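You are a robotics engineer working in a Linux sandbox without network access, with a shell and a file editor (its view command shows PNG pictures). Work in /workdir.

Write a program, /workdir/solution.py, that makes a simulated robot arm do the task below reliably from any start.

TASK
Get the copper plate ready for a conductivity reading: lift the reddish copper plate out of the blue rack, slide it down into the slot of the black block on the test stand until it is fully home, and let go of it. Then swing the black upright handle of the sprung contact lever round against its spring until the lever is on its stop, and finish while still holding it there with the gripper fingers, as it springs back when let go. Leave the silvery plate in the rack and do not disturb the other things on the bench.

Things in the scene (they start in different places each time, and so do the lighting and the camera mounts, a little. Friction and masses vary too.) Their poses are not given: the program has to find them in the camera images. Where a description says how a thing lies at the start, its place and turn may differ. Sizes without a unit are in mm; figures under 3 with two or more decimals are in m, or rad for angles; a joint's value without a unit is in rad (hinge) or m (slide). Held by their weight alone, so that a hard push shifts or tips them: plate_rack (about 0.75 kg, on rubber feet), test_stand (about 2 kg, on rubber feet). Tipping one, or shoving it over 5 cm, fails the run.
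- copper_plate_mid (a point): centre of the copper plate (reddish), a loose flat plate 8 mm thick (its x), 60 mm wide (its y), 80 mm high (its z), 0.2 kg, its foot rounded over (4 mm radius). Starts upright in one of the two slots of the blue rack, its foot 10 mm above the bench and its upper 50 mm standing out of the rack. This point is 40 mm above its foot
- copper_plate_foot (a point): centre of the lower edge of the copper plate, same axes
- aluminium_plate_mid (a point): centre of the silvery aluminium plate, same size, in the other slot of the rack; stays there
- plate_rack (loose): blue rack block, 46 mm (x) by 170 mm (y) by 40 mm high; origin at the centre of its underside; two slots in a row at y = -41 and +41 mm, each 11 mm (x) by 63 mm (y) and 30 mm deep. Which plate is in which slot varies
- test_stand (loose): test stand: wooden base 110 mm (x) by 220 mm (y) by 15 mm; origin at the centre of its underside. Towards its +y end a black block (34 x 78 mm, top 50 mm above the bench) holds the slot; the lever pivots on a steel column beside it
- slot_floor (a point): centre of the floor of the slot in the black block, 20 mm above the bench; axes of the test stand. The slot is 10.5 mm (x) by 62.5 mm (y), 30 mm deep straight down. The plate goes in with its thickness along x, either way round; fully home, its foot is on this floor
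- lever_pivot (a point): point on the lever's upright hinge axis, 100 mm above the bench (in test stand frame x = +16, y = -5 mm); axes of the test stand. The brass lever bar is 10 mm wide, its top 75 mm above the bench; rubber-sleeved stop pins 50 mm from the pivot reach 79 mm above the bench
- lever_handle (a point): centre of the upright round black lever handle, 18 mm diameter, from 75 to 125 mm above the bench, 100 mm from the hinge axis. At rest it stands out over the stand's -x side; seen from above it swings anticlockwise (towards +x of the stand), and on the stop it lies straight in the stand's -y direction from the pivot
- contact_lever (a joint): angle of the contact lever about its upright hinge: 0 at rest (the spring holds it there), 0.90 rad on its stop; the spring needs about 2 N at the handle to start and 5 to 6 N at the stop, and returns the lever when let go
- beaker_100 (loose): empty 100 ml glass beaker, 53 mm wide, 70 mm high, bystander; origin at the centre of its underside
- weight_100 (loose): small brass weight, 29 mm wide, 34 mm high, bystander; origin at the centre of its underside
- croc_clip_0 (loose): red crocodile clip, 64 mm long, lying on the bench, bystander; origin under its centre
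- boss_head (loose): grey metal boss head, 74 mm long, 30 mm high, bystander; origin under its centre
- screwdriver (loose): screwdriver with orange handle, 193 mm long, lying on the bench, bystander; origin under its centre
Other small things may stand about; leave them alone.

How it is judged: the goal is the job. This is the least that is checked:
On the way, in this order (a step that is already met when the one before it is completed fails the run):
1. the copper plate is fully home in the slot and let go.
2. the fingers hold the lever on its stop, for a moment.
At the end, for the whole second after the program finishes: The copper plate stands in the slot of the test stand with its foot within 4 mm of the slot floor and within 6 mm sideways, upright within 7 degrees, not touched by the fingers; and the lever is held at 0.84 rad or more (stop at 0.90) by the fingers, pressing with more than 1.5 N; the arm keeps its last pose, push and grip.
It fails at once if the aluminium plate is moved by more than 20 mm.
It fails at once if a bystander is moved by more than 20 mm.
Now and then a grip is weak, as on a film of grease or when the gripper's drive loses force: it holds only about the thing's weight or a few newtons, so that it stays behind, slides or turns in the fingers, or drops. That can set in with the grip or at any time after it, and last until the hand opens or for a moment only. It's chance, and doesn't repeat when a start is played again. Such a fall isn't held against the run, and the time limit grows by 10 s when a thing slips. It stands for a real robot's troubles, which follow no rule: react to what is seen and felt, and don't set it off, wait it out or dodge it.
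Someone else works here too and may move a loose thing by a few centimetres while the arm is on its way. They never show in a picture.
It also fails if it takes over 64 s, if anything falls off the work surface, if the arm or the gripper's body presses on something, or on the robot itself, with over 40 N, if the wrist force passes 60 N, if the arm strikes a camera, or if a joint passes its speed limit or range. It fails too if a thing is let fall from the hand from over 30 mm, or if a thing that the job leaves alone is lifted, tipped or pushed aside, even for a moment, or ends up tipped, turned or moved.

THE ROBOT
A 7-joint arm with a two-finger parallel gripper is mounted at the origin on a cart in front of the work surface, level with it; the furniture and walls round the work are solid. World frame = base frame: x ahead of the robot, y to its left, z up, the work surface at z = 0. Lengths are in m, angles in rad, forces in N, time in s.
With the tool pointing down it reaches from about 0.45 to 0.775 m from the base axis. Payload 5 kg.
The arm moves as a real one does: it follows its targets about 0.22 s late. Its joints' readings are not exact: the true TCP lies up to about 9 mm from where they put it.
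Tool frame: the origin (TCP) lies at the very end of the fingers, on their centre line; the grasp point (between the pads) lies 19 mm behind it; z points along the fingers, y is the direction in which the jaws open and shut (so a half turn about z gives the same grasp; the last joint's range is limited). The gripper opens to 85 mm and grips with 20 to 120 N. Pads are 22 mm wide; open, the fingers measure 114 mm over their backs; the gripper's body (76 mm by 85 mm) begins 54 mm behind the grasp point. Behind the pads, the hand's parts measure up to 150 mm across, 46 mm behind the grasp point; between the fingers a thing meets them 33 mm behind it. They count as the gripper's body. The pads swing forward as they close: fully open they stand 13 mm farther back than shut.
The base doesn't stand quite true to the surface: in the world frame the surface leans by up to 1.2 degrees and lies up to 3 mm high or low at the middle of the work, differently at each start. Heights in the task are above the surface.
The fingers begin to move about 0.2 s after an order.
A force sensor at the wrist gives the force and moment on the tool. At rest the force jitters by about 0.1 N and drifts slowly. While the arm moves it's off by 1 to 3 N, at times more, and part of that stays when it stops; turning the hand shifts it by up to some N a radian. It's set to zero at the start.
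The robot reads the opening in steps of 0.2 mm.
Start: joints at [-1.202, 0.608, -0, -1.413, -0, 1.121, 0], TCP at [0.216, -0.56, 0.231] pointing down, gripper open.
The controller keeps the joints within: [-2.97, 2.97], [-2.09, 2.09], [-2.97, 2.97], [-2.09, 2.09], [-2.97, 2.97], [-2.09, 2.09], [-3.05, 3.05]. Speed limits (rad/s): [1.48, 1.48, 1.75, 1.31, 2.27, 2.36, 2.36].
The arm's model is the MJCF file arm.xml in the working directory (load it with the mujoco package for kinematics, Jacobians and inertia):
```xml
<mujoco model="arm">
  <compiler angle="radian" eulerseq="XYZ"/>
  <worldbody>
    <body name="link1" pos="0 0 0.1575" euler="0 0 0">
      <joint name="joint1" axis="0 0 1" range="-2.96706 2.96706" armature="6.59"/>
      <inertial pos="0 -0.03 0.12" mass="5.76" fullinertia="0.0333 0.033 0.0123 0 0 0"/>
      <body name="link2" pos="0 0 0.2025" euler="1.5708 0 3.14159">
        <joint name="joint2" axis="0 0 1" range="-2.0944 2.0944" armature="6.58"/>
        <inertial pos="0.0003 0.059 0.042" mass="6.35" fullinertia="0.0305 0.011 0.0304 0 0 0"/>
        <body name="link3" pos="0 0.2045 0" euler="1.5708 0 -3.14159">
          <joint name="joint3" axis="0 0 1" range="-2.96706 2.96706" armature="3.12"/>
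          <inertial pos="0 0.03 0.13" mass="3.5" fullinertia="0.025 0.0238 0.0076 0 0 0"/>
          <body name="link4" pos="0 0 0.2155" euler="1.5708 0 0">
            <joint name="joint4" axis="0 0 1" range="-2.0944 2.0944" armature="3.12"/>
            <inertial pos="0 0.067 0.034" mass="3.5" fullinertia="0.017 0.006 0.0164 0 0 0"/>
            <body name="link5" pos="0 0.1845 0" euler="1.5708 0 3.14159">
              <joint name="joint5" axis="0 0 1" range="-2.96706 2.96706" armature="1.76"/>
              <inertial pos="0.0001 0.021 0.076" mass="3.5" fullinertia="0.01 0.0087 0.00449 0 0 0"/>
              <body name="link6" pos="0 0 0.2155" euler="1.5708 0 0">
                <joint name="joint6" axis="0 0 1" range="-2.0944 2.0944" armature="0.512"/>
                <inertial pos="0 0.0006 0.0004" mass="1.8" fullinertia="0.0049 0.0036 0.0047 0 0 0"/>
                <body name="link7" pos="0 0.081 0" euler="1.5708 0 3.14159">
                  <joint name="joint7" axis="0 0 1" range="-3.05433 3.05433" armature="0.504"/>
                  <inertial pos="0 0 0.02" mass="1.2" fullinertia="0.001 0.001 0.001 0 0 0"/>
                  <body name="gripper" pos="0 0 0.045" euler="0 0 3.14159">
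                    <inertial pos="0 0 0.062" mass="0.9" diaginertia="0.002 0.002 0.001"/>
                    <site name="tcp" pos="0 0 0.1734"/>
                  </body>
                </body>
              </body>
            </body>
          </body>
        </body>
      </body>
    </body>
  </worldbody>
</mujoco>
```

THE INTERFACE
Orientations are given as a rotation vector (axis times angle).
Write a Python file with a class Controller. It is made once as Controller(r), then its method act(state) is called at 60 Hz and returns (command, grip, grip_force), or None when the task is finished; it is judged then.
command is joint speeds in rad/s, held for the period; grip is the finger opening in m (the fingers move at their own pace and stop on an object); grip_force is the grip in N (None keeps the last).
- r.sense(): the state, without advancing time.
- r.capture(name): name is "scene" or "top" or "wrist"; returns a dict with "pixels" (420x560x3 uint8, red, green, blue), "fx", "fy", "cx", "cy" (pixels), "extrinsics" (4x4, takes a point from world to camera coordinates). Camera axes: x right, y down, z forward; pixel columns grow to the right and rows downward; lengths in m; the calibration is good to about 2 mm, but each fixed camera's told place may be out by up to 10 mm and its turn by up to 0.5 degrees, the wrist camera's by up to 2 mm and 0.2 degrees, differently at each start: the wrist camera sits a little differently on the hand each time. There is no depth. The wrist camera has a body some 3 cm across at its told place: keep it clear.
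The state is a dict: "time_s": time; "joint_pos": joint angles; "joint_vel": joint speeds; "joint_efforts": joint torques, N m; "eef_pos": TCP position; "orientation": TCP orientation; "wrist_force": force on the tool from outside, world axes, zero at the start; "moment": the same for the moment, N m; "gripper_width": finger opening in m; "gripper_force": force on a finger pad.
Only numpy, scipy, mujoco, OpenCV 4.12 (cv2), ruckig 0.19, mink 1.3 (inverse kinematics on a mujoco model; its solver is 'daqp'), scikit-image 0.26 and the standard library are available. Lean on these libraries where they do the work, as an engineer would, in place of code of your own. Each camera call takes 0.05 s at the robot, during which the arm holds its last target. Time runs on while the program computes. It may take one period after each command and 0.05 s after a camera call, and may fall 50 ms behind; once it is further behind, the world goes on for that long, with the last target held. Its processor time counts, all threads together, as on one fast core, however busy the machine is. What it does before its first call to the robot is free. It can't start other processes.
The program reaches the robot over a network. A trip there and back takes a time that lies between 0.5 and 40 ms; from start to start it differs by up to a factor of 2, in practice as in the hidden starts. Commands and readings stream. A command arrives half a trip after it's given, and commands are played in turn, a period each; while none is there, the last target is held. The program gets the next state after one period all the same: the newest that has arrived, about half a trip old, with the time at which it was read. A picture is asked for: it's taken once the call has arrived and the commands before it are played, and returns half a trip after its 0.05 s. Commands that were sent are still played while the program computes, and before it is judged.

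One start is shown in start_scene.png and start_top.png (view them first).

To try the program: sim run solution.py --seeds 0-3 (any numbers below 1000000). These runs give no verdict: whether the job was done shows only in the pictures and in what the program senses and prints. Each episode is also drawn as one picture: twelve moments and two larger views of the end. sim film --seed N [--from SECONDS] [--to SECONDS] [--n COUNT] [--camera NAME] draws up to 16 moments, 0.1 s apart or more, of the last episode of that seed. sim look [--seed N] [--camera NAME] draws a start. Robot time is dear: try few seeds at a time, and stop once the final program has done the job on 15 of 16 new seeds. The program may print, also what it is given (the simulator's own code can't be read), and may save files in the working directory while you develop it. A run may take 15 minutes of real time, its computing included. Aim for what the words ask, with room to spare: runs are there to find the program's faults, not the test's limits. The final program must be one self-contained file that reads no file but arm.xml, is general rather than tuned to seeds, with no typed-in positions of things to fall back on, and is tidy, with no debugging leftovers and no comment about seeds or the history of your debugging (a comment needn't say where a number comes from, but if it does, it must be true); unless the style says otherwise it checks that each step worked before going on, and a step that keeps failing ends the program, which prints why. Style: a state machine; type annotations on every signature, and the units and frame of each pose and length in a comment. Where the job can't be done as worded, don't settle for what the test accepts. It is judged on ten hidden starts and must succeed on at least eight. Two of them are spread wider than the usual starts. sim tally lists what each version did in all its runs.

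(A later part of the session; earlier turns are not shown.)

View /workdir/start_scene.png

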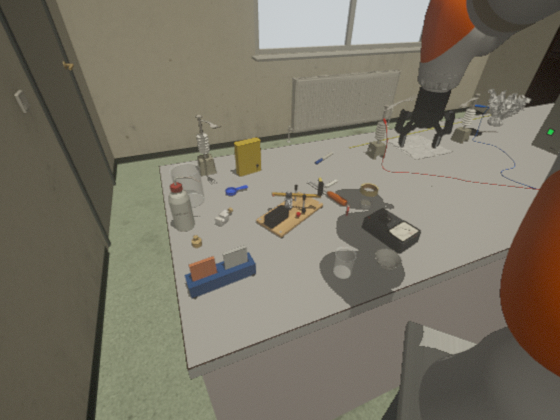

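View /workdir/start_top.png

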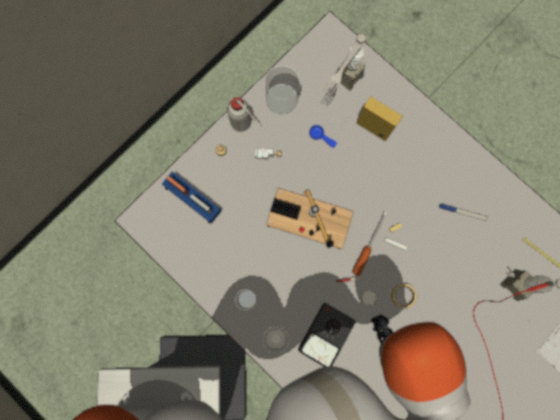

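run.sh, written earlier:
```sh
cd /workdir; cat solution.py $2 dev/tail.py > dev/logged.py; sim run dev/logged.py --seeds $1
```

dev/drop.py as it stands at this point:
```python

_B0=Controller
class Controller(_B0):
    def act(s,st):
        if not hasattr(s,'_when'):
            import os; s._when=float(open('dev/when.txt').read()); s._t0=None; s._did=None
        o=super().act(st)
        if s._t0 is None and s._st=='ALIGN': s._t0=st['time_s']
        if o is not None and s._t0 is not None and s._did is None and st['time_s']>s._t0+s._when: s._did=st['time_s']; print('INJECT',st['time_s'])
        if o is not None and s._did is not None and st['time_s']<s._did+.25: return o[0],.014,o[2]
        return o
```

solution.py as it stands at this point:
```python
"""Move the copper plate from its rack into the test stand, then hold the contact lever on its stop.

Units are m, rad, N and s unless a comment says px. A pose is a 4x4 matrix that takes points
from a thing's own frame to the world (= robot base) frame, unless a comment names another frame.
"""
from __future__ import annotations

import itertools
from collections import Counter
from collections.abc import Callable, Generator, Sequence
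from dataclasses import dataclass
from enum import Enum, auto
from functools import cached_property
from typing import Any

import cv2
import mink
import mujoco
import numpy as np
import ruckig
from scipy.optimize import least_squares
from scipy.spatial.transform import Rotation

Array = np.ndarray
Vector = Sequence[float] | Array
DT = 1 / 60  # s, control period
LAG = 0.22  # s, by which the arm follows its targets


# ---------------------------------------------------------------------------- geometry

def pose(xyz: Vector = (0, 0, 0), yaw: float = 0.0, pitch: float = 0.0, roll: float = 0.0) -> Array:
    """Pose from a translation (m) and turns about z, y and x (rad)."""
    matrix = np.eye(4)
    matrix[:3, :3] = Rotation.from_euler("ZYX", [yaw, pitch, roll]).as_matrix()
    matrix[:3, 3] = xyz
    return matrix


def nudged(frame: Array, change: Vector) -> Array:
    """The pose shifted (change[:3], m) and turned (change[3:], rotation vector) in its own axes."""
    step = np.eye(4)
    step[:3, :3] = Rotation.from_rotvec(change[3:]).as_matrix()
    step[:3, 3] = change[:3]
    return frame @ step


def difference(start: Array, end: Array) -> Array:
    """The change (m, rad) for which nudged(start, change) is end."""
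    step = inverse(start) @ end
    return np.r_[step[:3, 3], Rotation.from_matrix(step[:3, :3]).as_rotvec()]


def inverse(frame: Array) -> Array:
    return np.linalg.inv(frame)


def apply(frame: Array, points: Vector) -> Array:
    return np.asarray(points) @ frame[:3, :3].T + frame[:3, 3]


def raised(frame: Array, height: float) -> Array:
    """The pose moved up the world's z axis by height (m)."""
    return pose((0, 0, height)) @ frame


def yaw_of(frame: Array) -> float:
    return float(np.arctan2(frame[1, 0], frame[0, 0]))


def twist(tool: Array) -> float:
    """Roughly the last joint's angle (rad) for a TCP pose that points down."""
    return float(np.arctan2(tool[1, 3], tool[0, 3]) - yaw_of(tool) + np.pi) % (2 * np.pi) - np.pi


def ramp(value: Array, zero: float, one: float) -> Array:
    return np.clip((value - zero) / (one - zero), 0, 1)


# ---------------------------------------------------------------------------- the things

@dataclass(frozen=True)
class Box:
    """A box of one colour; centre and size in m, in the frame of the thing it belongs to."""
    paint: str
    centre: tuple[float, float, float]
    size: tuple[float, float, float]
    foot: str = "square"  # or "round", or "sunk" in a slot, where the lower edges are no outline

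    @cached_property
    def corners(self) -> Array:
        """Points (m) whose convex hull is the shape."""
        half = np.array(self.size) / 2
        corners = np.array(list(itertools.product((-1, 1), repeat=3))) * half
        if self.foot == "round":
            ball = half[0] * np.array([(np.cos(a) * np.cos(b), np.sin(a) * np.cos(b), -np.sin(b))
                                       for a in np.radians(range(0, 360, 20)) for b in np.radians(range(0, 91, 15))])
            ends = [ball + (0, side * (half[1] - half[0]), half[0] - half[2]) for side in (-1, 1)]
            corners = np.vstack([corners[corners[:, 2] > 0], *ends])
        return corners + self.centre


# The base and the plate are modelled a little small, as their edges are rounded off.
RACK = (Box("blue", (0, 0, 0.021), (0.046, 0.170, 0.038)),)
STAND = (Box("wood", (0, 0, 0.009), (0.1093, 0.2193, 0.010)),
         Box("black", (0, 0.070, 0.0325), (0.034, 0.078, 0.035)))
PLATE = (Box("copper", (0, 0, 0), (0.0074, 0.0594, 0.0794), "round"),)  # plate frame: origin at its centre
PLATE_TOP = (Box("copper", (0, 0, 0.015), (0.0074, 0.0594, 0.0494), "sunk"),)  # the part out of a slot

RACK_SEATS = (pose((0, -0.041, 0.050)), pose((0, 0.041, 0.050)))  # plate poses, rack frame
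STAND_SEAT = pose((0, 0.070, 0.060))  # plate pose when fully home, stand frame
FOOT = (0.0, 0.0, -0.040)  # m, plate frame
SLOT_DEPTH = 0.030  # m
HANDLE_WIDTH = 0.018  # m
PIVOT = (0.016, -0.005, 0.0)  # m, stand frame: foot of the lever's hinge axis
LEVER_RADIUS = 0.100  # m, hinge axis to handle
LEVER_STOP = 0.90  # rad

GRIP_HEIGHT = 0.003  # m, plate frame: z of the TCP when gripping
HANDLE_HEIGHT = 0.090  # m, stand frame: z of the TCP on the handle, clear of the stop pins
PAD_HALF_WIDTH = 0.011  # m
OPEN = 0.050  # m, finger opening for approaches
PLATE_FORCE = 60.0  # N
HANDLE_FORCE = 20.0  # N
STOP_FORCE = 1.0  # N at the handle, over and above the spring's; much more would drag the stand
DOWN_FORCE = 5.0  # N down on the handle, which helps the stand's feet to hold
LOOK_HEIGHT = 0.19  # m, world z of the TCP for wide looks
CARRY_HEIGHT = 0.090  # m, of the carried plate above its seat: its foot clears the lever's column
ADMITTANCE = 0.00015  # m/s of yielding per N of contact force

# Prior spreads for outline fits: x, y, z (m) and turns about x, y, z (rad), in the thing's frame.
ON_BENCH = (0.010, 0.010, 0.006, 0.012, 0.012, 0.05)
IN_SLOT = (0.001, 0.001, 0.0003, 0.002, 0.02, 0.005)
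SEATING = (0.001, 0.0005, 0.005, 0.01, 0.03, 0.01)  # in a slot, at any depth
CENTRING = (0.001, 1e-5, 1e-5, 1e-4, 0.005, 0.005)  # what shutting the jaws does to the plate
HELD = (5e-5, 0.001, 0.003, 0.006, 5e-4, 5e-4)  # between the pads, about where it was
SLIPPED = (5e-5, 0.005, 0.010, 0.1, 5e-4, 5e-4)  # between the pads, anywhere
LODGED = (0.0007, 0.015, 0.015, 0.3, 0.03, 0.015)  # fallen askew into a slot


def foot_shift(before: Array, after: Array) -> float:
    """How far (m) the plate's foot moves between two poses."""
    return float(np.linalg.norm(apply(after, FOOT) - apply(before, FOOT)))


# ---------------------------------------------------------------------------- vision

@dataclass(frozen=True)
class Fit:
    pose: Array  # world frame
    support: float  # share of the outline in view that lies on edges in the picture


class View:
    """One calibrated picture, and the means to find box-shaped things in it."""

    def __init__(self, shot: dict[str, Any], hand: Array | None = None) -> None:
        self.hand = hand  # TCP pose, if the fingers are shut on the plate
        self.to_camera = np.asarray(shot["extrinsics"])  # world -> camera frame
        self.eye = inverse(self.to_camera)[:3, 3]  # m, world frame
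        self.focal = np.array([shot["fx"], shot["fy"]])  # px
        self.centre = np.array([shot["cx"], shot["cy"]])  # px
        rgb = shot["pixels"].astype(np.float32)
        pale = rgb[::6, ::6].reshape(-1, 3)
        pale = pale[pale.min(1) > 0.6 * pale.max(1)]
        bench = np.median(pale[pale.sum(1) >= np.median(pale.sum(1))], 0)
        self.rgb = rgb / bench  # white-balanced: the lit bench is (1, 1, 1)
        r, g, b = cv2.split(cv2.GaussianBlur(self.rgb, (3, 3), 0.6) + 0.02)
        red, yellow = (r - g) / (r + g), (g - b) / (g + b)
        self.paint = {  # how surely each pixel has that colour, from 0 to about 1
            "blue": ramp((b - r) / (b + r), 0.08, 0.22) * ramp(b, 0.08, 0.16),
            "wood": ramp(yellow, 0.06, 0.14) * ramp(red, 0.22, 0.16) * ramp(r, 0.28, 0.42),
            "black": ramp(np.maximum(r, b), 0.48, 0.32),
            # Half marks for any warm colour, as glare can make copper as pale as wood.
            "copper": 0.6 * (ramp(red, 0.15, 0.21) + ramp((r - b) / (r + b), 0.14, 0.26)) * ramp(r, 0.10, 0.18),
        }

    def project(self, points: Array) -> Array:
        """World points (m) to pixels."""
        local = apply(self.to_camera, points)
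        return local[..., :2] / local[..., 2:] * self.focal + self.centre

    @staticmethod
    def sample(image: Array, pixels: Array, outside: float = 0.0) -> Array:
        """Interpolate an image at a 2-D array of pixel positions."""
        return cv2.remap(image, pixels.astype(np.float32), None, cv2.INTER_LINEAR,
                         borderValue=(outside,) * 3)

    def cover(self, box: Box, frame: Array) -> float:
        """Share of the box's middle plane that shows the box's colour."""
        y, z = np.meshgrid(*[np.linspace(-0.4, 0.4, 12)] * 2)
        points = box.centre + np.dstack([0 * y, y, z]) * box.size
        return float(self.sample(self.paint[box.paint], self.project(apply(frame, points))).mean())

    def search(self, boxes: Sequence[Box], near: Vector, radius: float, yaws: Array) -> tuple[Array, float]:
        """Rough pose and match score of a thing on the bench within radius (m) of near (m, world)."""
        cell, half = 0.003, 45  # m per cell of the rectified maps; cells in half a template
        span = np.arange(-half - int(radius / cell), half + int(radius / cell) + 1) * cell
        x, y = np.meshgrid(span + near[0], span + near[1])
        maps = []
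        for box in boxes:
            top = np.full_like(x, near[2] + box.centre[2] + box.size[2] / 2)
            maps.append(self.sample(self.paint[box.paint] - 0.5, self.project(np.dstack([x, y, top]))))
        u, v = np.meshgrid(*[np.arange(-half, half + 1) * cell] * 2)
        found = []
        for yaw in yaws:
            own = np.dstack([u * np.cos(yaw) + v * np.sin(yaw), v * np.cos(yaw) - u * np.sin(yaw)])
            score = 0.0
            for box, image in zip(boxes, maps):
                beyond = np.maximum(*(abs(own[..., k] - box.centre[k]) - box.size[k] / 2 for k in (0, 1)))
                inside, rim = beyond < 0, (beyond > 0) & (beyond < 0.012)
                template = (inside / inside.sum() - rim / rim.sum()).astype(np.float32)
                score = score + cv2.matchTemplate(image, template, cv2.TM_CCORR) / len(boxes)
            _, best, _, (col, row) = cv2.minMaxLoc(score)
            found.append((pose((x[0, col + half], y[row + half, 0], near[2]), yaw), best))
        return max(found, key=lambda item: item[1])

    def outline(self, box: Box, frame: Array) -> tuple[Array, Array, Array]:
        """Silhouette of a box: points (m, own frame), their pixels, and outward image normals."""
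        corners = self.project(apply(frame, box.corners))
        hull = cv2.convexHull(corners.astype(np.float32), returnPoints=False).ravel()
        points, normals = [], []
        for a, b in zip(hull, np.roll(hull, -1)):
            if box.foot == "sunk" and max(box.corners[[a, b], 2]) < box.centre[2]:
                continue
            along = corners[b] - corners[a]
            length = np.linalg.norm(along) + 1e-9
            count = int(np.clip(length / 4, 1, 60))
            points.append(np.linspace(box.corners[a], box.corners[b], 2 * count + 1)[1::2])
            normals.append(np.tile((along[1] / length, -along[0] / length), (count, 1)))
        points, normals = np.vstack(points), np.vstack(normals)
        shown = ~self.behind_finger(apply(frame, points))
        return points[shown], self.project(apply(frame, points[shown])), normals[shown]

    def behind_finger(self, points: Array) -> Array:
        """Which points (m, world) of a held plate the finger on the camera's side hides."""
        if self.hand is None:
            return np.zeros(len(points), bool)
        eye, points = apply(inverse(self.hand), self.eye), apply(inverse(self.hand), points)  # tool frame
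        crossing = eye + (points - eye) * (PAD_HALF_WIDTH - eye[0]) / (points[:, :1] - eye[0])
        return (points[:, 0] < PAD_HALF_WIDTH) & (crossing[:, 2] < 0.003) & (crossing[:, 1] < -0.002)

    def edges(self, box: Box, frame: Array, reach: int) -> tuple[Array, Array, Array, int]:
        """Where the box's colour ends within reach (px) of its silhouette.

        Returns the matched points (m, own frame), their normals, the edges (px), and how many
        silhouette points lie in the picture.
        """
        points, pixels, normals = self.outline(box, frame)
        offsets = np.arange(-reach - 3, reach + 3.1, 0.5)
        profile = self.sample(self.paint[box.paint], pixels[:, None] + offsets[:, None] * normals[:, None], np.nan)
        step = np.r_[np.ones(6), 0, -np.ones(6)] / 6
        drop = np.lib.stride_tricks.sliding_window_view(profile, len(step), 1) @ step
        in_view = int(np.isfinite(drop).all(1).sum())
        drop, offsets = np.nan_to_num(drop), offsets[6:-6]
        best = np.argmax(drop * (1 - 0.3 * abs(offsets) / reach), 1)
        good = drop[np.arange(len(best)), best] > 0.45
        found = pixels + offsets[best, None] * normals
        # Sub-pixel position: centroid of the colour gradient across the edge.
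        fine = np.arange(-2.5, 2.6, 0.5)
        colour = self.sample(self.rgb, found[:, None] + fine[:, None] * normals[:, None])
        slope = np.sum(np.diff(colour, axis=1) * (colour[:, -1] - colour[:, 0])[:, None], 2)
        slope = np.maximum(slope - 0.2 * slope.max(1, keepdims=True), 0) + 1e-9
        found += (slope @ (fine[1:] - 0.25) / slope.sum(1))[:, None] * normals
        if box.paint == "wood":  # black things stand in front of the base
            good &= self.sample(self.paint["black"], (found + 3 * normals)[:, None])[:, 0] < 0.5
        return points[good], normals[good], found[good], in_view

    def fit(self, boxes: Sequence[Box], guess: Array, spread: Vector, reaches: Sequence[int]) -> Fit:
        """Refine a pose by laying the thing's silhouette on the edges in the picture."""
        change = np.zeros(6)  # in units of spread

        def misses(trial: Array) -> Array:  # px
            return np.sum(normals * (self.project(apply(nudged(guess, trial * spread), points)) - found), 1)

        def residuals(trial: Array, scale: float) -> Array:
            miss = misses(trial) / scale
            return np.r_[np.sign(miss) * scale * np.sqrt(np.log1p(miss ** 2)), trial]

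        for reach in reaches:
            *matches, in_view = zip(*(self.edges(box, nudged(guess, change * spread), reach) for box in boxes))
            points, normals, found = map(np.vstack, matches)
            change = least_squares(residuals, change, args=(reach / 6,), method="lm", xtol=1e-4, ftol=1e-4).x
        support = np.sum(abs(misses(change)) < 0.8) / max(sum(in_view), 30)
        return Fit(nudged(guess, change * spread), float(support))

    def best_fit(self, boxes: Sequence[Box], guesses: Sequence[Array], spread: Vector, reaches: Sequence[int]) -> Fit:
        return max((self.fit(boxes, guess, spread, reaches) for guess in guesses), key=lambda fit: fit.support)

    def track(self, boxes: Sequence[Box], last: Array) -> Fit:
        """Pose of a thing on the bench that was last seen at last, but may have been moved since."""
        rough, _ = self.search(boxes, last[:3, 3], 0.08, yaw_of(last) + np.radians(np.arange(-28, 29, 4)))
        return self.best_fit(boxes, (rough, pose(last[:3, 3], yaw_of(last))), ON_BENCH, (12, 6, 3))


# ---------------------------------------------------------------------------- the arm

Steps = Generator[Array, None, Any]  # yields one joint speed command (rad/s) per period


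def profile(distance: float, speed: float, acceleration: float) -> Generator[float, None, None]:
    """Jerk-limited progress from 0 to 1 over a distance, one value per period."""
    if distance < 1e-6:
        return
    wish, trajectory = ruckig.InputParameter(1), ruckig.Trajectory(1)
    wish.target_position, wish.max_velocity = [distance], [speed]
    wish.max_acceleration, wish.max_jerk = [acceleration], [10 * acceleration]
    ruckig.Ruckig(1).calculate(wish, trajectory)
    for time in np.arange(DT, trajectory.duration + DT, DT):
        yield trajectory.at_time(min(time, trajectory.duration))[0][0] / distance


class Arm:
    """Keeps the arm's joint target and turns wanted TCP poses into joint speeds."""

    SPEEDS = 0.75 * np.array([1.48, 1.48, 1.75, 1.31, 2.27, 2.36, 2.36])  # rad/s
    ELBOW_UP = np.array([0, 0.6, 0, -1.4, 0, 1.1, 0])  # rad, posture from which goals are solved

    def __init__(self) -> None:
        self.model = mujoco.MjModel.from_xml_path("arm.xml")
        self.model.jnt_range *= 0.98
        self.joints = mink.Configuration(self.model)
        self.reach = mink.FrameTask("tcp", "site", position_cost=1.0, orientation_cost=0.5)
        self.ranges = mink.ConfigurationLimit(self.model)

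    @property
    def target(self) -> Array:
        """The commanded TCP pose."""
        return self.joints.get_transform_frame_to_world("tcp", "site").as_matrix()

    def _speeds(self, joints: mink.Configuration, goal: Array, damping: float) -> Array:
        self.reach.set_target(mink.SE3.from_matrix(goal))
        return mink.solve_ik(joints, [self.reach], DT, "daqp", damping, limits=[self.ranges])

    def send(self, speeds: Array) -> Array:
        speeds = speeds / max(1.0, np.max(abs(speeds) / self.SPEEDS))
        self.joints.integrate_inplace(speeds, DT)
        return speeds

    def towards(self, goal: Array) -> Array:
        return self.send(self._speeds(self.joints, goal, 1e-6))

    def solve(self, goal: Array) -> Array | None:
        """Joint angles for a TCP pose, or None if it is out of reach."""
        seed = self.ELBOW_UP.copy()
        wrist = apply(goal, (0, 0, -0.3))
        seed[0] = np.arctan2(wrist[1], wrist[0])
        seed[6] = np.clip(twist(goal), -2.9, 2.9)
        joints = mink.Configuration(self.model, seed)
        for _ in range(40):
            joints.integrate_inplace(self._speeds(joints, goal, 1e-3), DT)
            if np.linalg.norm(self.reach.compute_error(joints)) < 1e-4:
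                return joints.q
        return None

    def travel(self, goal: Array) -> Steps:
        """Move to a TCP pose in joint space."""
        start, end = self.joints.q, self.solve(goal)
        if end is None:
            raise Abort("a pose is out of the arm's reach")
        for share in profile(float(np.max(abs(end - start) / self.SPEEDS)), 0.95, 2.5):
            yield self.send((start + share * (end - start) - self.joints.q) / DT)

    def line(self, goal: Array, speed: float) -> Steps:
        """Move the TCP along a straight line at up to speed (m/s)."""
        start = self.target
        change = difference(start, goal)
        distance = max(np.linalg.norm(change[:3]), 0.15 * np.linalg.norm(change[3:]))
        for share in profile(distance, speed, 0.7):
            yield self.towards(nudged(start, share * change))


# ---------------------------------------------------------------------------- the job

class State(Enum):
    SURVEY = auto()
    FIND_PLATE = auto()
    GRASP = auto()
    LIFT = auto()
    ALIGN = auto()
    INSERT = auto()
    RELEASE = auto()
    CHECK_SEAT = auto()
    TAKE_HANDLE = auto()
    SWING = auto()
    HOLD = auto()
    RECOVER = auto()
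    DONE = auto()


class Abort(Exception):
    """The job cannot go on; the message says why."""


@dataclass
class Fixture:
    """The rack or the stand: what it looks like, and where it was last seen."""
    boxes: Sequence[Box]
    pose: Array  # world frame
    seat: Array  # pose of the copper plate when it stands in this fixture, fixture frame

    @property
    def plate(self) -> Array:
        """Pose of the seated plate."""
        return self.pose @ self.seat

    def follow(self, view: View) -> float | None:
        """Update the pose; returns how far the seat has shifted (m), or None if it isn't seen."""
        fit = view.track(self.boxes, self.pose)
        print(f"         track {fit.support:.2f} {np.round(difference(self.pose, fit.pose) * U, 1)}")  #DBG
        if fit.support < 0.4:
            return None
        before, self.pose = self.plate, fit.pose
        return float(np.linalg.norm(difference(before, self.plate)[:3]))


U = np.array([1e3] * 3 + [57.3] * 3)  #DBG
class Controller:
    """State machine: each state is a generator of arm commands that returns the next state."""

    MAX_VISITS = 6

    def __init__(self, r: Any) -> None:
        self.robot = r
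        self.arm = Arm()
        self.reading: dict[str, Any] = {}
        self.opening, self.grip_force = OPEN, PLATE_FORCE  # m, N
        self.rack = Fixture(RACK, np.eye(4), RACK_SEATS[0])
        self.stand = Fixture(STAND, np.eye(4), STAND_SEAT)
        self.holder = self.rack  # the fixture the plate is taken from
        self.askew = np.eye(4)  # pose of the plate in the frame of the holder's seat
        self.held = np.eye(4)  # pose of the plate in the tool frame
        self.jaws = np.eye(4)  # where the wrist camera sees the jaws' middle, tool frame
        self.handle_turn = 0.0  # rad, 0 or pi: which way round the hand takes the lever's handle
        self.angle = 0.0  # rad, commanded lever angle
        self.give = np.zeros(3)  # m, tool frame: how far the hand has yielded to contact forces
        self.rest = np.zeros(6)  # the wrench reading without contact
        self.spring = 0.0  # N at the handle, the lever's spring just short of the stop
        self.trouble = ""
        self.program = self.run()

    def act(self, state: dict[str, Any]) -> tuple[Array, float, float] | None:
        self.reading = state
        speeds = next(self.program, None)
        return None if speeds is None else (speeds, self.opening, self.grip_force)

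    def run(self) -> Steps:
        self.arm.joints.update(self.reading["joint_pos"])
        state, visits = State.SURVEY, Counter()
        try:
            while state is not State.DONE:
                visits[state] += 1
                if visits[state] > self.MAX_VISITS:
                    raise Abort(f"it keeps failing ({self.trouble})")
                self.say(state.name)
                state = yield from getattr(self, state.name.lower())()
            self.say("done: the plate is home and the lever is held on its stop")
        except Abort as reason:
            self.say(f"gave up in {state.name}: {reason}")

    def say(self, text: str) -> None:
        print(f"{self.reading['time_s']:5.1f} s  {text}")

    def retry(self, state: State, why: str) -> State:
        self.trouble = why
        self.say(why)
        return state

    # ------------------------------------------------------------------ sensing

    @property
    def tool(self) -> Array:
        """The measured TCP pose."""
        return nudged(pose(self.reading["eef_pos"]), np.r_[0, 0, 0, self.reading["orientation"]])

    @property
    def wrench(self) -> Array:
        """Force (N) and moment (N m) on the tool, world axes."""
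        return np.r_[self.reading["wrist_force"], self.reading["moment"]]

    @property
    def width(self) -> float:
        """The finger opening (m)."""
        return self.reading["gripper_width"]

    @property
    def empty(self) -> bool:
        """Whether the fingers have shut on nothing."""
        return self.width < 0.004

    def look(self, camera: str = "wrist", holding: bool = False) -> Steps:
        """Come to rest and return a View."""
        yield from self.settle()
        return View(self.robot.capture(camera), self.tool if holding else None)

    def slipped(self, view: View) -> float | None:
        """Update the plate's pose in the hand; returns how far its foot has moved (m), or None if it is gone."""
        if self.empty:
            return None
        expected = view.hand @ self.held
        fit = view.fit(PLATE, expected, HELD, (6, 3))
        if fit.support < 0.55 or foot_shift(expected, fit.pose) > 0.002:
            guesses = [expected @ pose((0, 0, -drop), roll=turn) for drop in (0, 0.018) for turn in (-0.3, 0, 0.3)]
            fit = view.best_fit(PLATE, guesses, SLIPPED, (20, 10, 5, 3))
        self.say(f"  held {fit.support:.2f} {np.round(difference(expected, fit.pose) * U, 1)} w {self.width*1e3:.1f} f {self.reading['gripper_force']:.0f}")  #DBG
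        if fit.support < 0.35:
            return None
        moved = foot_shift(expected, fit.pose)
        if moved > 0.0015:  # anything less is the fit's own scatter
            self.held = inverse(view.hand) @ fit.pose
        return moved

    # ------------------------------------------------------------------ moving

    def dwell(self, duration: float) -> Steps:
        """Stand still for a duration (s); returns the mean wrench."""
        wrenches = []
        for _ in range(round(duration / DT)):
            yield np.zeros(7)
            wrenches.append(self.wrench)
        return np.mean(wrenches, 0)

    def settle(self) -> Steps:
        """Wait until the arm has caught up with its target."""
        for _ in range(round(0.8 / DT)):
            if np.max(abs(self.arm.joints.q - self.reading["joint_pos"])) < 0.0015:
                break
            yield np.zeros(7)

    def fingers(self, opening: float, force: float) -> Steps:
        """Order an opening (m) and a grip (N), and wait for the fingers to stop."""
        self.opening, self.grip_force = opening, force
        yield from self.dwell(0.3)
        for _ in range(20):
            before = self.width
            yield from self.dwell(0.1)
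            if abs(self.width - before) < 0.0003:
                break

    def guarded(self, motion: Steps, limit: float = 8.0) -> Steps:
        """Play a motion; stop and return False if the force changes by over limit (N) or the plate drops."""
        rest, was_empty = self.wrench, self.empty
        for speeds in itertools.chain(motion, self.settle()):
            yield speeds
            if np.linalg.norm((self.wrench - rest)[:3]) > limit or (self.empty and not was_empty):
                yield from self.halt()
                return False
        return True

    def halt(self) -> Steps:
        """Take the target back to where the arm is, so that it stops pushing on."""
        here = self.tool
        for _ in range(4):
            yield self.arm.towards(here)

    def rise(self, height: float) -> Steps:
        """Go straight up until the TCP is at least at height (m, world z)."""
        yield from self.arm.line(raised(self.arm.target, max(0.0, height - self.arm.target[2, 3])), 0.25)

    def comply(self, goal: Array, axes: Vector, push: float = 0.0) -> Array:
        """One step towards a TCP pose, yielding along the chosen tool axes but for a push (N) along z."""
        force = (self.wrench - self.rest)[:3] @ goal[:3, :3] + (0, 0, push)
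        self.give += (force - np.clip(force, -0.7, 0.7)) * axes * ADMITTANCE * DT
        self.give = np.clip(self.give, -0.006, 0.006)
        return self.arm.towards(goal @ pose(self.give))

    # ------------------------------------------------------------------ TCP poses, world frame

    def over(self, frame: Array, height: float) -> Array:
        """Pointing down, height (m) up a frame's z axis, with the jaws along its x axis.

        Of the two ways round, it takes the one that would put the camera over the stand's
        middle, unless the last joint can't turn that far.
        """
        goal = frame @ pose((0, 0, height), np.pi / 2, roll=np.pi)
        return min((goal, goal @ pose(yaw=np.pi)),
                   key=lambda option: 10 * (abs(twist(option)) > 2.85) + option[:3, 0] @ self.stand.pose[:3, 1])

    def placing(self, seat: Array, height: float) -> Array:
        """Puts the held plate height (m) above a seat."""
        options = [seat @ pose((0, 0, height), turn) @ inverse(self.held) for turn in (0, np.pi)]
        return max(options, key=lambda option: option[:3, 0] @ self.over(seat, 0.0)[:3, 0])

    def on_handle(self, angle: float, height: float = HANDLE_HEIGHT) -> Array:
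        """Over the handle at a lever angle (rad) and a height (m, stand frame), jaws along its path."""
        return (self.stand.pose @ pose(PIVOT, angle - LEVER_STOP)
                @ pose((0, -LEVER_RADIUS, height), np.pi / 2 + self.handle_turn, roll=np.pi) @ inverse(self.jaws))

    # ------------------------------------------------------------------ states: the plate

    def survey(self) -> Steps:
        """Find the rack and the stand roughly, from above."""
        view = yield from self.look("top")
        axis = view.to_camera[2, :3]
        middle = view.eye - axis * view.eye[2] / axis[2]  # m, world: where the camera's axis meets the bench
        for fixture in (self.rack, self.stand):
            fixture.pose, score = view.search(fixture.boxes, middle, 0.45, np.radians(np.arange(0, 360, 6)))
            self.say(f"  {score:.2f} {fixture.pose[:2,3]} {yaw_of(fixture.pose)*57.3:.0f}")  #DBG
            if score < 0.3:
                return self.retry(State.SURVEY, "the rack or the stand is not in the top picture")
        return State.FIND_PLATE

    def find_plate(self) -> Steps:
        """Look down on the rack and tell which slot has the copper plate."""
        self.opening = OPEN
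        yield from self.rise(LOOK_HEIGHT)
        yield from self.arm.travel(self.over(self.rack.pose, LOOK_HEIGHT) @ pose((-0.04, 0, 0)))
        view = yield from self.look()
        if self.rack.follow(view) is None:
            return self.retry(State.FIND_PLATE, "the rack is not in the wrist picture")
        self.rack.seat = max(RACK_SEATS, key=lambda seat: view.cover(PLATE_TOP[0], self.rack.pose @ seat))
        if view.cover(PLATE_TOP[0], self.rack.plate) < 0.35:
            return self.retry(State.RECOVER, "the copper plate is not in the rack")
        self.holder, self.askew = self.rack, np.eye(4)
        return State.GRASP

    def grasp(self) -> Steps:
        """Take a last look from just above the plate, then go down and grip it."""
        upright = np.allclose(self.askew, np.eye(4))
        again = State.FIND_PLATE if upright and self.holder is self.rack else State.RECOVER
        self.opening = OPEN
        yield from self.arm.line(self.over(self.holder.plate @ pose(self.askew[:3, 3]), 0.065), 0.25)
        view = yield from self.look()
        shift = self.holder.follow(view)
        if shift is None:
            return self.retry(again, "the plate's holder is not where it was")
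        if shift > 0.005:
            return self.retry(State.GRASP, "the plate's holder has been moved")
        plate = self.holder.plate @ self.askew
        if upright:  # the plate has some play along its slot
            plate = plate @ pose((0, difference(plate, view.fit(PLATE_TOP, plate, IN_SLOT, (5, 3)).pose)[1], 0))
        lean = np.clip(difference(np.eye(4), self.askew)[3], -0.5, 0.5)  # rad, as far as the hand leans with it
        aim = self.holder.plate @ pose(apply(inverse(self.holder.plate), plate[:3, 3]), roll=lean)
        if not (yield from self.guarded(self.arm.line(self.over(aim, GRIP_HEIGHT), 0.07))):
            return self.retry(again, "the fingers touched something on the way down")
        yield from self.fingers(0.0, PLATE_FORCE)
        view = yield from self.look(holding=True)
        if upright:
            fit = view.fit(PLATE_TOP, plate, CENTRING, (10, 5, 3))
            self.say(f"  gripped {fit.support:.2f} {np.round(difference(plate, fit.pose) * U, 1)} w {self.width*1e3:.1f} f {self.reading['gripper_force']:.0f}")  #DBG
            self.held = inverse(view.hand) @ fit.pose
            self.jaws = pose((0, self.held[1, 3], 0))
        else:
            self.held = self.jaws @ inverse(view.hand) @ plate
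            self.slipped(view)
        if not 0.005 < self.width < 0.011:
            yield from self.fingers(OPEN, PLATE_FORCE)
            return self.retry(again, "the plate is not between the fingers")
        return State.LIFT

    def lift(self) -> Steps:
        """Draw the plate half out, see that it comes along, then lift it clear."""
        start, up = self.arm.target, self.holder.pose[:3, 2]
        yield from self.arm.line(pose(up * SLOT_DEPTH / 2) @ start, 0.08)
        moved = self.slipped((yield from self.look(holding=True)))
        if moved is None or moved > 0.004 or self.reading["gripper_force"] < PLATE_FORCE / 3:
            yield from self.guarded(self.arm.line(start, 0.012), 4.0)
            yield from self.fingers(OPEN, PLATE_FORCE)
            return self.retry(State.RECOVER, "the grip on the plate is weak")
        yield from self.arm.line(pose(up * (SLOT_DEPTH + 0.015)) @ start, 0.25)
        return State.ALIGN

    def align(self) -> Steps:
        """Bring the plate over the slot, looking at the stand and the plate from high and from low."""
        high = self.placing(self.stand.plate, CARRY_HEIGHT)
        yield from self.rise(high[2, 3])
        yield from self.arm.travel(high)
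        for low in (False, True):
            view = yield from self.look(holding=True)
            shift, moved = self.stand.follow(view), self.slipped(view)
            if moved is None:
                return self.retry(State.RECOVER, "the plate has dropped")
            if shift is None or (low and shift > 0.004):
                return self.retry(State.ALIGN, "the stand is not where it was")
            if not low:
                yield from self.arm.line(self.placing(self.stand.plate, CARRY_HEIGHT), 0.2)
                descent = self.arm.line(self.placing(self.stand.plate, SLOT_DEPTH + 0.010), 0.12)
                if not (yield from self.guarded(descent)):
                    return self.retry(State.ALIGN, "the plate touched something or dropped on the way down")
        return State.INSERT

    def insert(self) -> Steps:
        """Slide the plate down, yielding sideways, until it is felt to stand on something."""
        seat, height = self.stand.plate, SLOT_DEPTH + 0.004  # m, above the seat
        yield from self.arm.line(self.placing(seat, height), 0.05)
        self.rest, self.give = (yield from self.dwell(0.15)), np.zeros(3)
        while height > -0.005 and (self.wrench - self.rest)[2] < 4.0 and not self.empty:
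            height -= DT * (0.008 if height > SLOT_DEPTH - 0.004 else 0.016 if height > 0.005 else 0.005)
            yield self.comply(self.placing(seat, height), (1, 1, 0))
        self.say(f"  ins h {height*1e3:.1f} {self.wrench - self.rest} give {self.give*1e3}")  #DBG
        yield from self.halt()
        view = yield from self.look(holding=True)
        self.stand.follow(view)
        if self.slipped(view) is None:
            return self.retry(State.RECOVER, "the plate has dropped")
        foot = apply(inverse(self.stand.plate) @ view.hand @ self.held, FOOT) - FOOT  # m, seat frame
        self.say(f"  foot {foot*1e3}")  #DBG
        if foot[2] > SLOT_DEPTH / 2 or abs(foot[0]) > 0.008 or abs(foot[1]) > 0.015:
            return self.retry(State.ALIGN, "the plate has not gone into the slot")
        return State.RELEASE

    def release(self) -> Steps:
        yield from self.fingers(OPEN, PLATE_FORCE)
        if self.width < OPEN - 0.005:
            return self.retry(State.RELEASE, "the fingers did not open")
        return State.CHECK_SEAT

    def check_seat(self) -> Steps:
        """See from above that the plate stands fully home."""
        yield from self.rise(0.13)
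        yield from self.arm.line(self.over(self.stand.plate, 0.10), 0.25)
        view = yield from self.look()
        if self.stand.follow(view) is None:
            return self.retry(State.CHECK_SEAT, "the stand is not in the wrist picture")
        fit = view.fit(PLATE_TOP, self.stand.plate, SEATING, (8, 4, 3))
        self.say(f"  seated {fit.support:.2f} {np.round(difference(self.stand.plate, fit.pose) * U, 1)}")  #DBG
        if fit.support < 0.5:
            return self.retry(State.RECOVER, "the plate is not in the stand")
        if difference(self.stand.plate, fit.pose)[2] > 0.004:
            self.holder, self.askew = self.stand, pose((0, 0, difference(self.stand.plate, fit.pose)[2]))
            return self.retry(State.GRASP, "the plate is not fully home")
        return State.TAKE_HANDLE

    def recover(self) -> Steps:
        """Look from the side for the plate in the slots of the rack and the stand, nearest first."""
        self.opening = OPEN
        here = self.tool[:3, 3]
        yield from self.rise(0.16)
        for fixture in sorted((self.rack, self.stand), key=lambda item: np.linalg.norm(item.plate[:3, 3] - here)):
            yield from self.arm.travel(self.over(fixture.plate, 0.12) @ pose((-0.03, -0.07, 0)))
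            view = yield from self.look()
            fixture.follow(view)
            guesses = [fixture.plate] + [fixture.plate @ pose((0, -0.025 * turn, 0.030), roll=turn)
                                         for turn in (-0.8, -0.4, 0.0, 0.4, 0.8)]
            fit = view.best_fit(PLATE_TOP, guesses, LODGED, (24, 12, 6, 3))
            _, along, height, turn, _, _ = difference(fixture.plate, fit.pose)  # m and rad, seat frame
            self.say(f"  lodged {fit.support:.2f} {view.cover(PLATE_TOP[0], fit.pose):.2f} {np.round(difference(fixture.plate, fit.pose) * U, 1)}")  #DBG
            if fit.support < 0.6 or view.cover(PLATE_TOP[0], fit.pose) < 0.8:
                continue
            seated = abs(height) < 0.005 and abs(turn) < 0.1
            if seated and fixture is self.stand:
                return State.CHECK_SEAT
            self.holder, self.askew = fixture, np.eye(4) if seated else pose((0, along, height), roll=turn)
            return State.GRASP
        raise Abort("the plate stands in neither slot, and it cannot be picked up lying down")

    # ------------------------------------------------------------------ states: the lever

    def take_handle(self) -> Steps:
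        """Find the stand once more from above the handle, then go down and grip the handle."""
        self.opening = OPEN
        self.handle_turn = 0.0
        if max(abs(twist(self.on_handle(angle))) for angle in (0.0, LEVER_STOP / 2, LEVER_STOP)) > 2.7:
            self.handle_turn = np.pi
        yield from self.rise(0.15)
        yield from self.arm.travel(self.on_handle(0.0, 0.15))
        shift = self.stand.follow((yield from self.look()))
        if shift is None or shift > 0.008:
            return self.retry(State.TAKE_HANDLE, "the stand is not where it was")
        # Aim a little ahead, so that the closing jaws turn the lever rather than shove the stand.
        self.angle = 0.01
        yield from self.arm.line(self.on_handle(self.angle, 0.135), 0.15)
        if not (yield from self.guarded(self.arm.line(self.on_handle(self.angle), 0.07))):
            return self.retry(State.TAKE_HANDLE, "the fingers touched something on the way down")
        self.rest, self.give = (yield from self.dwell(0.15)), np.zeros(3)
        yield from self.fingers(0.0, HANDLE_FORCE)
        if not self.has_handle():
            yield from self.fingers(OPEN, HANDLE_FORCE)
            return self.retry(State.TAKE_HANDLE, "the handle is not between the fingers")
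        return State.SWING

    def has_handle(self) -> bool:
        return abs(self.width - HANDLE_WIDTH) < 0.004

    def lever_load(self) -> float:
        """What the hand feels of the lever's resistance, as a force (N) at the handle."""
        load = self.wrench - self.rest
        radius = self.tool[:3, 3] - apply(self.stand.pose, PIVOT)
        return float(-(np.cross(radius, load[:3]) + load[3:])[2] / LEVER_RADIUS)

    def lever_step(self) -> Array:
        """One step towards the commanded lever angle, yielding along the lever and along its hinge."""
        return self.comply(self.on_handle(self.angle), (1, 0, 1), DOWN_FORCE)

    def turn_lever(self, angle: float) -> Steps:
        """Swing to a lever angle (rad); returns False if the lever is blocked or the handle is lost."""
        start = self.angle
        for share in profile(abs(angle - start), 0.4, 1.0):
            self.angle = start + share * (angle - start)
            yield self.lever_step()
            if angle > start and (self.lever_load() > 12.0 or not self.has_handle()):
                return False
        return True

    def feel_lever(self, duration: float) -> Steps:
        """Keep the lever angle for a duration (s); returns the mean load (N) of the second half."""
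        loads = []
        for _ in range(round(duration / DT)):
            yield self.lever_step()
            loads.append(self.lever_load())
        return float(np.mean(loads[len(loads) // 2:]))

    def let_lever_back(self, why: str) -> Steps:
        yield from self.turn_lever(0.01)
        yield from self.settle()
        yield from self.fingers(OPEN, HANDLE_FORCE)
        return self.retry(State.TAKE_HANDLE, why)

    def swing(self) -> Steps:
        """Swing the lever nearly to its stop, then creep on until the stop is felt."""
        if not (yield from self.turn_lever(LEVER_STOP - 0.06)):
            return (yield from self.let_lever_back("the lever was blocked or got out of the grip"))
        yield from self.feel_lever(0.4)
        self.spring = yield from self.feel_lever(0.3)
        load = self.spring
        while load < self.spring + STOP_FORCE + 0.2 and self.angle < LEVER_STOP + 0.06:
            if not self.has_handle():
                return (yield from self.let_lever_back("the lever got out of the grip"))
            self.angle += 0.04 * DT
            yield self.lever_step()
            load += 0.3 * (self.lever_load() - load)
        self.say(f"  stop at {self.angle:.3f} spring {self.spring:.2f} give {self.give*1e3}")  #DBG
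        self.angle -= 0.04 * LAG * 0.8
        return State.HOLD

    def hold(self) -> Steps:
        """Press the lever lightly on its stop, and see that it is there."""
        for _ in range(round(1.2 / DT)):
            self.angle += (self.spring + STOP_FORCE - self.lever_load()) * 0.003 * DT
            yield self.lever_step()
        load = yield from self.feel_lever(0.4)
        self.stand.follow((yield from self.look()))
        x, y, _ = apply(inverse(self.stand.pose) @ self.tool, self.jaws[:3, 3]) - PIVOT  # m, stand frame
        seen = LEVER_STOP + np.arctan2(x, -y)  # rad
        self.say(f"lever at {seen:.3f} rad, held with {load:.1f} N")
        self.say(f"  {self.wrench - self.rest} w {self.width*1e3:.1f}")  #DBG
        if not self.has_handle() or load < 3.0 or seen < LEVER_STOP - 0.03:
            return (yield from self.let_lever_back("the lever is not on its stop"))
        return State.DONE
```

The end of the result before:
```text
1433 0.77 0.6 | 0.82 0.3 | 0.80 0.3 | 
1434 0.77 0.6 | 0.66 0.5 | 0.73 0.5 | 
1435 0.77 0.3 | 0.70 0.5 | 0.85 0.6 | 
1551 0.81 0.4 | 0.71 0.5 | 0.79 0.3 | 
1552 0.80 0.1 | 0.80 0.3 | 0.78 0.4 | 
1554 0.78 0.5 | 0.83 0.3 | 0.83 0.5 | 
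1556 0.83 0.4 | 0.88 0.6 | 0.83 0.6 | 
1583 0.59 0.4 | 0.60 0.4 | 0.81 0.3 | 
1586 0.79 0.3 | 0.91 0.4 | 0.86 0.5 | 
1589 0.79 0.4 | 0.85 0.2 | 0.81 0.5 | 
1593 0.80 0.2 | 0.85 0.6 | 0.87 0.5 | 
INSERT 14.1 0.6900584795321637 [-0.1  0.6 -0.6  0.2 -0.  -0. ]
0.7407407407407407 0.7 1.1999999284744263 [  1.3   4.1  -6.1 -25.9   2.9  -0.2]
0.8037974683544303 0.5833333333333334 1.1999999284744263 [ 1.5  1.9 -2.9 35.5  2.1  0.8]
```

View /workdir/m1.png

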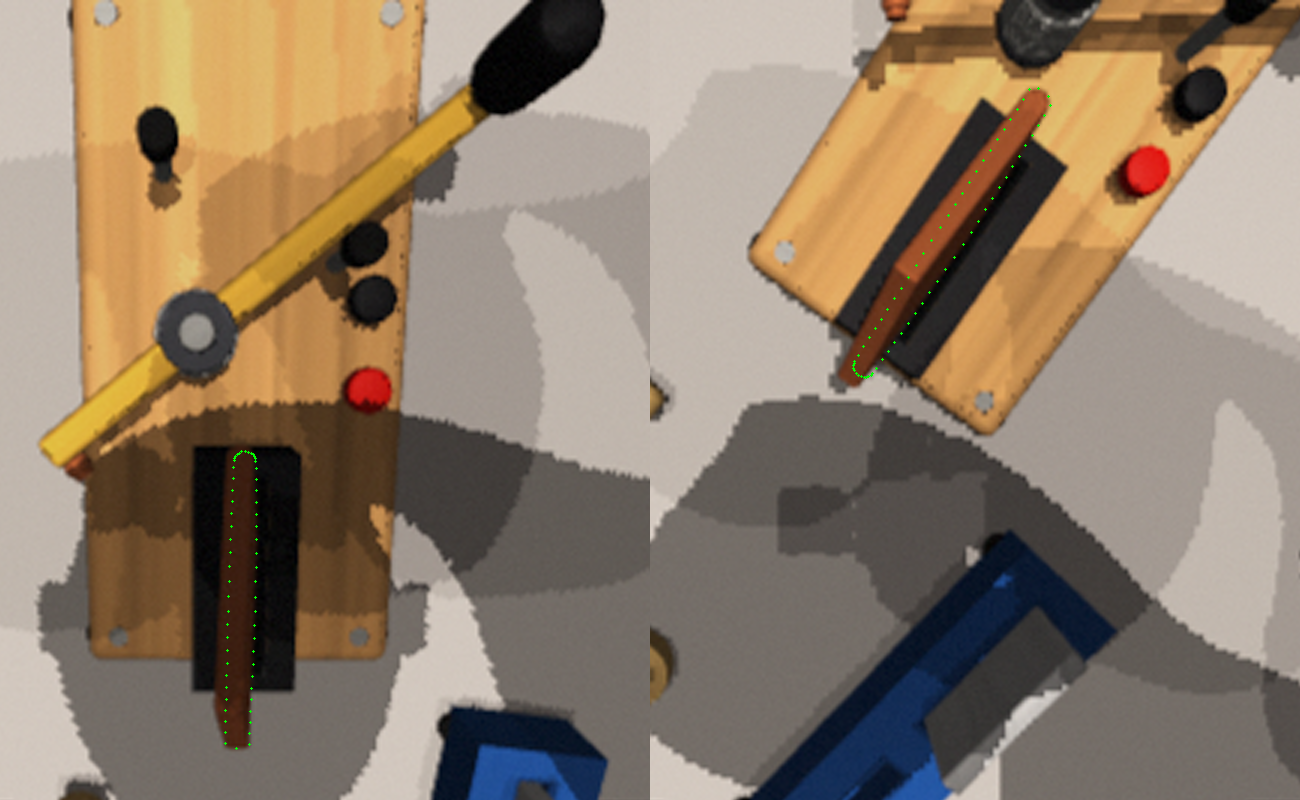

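```bash
cd /workdir; sed -i 's/pose((-0.03, -0.07, 0))/pose((-0.03, -0.09, 0))/' solution.py
cat > dev/drop.py <<'E'

_B0=Controller
class Controller(_B0):
    def act(s,st):
        if not hasattr(s,'_cfg'):
            s._cfg=[[a,float(b),float(c),float(d),None,None] for a,b,c,d in(l.split() for l in open('dev/when.txt'))]
        o=super().act(st); t=st['time_s']
        for c in s._cfg:
            if c[4] is None and s._st==c[0]: c[4]=t
            if o is not None and c[4] is not None and c[5] is None and t>=c[4]+c[1]: c[5]=t; print('INJECT',t)
            if o is not None and c[5] is not None and t<c[5]+c[3]: return o[0],c[2],o[2]
        return o
E
printf 'ALIGN 1.45 .012 .2\n' > dev/when.txt; bash dev/run.sh 7 dev/drop.py;  printf 'LIFT 0 .010 .4\nSWING 1.0 .05 .5\n' > dev/when.txt; bash dev/run.sh 5 dev/drop.py
```

```text
seed 7: ran (13.48 s, 0.4 s of it while the program computed)
  peaks (forces smoothed over 0.04 s; joint_speed as a share of its limit): {'wrist_N': 3.64, 'joint_speed': 0.71}
  printed:
      0.0 s  SURVEY
      0.0 s    0.72 [ 0.5778 -0.1657] 138
      0.0 s    0.78 [ 0.5298 -0.3997] -36
      0.0 s  FIND_PLATE
             track 0.94 [-4.5 -2.9 10.3 -0.4  0.1 -0.3]
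      2.5 s  GRASP
             track 0.94 [ 0.3 -0.4 -0.1 -0.3  0.1  0. ]
      5.7 s    gripped 0.94 [ 0.  -0.   0.   0.   0.1  0. ] w 7.2 f 61
      5.7 s  LIFT
      6.4 s    held 0.80 [-0.   0.3  0.3 -0.   0.  -0. ] w 7.2 f 60
      7.0 s  ALIGN
    INJECT 8.475
             track 0.78 [ 5.7  0.2  6.2  0.3 -0.8  0.8]
      8.9 s    held 0.04 [-0.   0.9 -3.7  1.2  0.   0. ] w 12.0 f 0
      8.9 s  the plate has dropped
      8.9 s  RECOVER
             track 0.70 [-0.   0.2  0.1 -0.1 -0.4  0.2]
     10.8 s    lodged 0.57 0.86 [  0.1 -15.8  10.4   0.5   0.1  -0.2]
             track 0.74 [-1.4  1.6  2.4  0.5  0.1  0.1]
     12.1 s    lodged 0.00 0.00 [ 0. -0.  0. -0. -0.  0.]
     12.1 s  gave up in RECOVER: the plate stands in neither slot, and it cannot be picked up lying down
    saved data/r_1817_212593.pkl
seed 7 drawn, picture: /workdir/pics/film_18_7.png
1 run
seed 5: ran (44.58 s, 0.38 s of it while the program computed)
  peaks (forces smoothed over 0.04 s; joint_speed as a share of its limit): {'wrist_N': 30.62, 'joint_speed': 0.71}
  printed:
      0.0 s  SURVEY
      0.0 s    0.72 [ 0.4441 -0.1325] 132
      0.0 s    0.75 [ 0.5611 -0.3065] -36
      0.0 s  FIND_PLATE
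             track 0.95 [-3.9 -1.6  5.7 -0.3  0.1  1.6]
      2.5 s  GRASP
             track 0.78 [ 0.1  0.5 -0.8  0.2 -0.1  0.1]
      6.0 s    gripped 1.00 [ 1.2 -0.   0.   0.   0.2  0.1] w 7.2 f 61
      6.0 s  LIFT
    INJECT 5.975
      6.7 s    held 0.77 [  0.   -1.8 -12.9  -3.6  -0.   -0. ] w 6.8 f 60
      8.0 s  the grip on the plate is weak
      8.0 s  RECOVER
             track 0.60 [-0.8  0.6  0.9  0.2  0.2  0.1]
     10.0 s    lodged 1.00 1.20 [ 0.4  0.8 -1.  -0.1  0.8  0.2]
     10.0 s  GRASP
             track 0.77 [ 0.7 -0.8 -0.7 -0.2 -0.2 -0.1]
     13.6 s    gripped 1.00 [ 1.1 -0.   0.   0.   0.2  0.1] w 7.2 f 61
     13.6 s  LIFT
     14.3 s    held 0.78 [ 0.   0.1  0.3 -0.1 -0.  -0. ] w 7.2 f 60
     14.9 s  ALIGN
             track 0.77 [10.1  2.7  4.3  0.  -0.2  2.7]
     17.2 s    held 0.73 [-0.   0.4  0.   0.   0.  -0. ] w 7.2 f 60
             track 0.74 [ 0.   0.7 -0.5  0.3 -0.3  0.1]
     18.6 s    held 0.83 [ 0.   0.7 -4.9  0.3 -0.  -0. ] w 7.0 f 65
     18.6 s  INSERT
     22.3 s    ins h 0.2 [-0.6057 -0.0984  4.842   0.0648  0.0559  0.0187] give [-0.0009 -0.0014  0.    ]
             track 0.69 [-0.2  0.5 -0.3  0.  -0.1 -0. ]
     22.4 s    held 0.57 [ 0.   0.2 -0.   0.1 -0.  -0. ] w 7.0 f 67
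     22.4 s    foot [ 0.3636 -0.4831  1.4521]
     22.4 s  RELEASE
     23.2 s  CHECK_SEAT
             track 0.85 [ 0.4 -1.2  1.  -0.4  0.3 -0. ]
     24.7 s    seated 0.97 [-1.3  0.   1.1 -0.  -2.8  0.1]
     24.7 s  TAKE_HANDLE
             track 0.92 [ 3.3  0.5 -1.7 -0.   0.6  0. ]
     29.5 s  SWING
    INJECT 30.5417
     33.2 s  the lever was blocked or got out of the grip
     33.2 s  TAKE_HANDLE
             track 0.92 [-0.1  0.1 -0.1  0.   0.   0. ]
     36.7 s  SWING
     41.5 s    stop at 0.903 spring 5.07 give [1.1389 0.     0.3137]
     41.5 s  HOLD
             track 0.98 [-0.4  1.6 -0.4  0.2 -0.2  0. ]
     43.1 s  lever at 0.899 rad, held with 6.1 N
     43.1 s    [-5.4052  4.5179  5.2583  0.83    0.9262  0.0779] w 17.3
     43.1 s  done: the plate is home and the lever is held on its stop
    saved data/r_1838_213286.pkl
seed 5 drawn, picture: /workdir/pics/film_19_5.png
1 run
```

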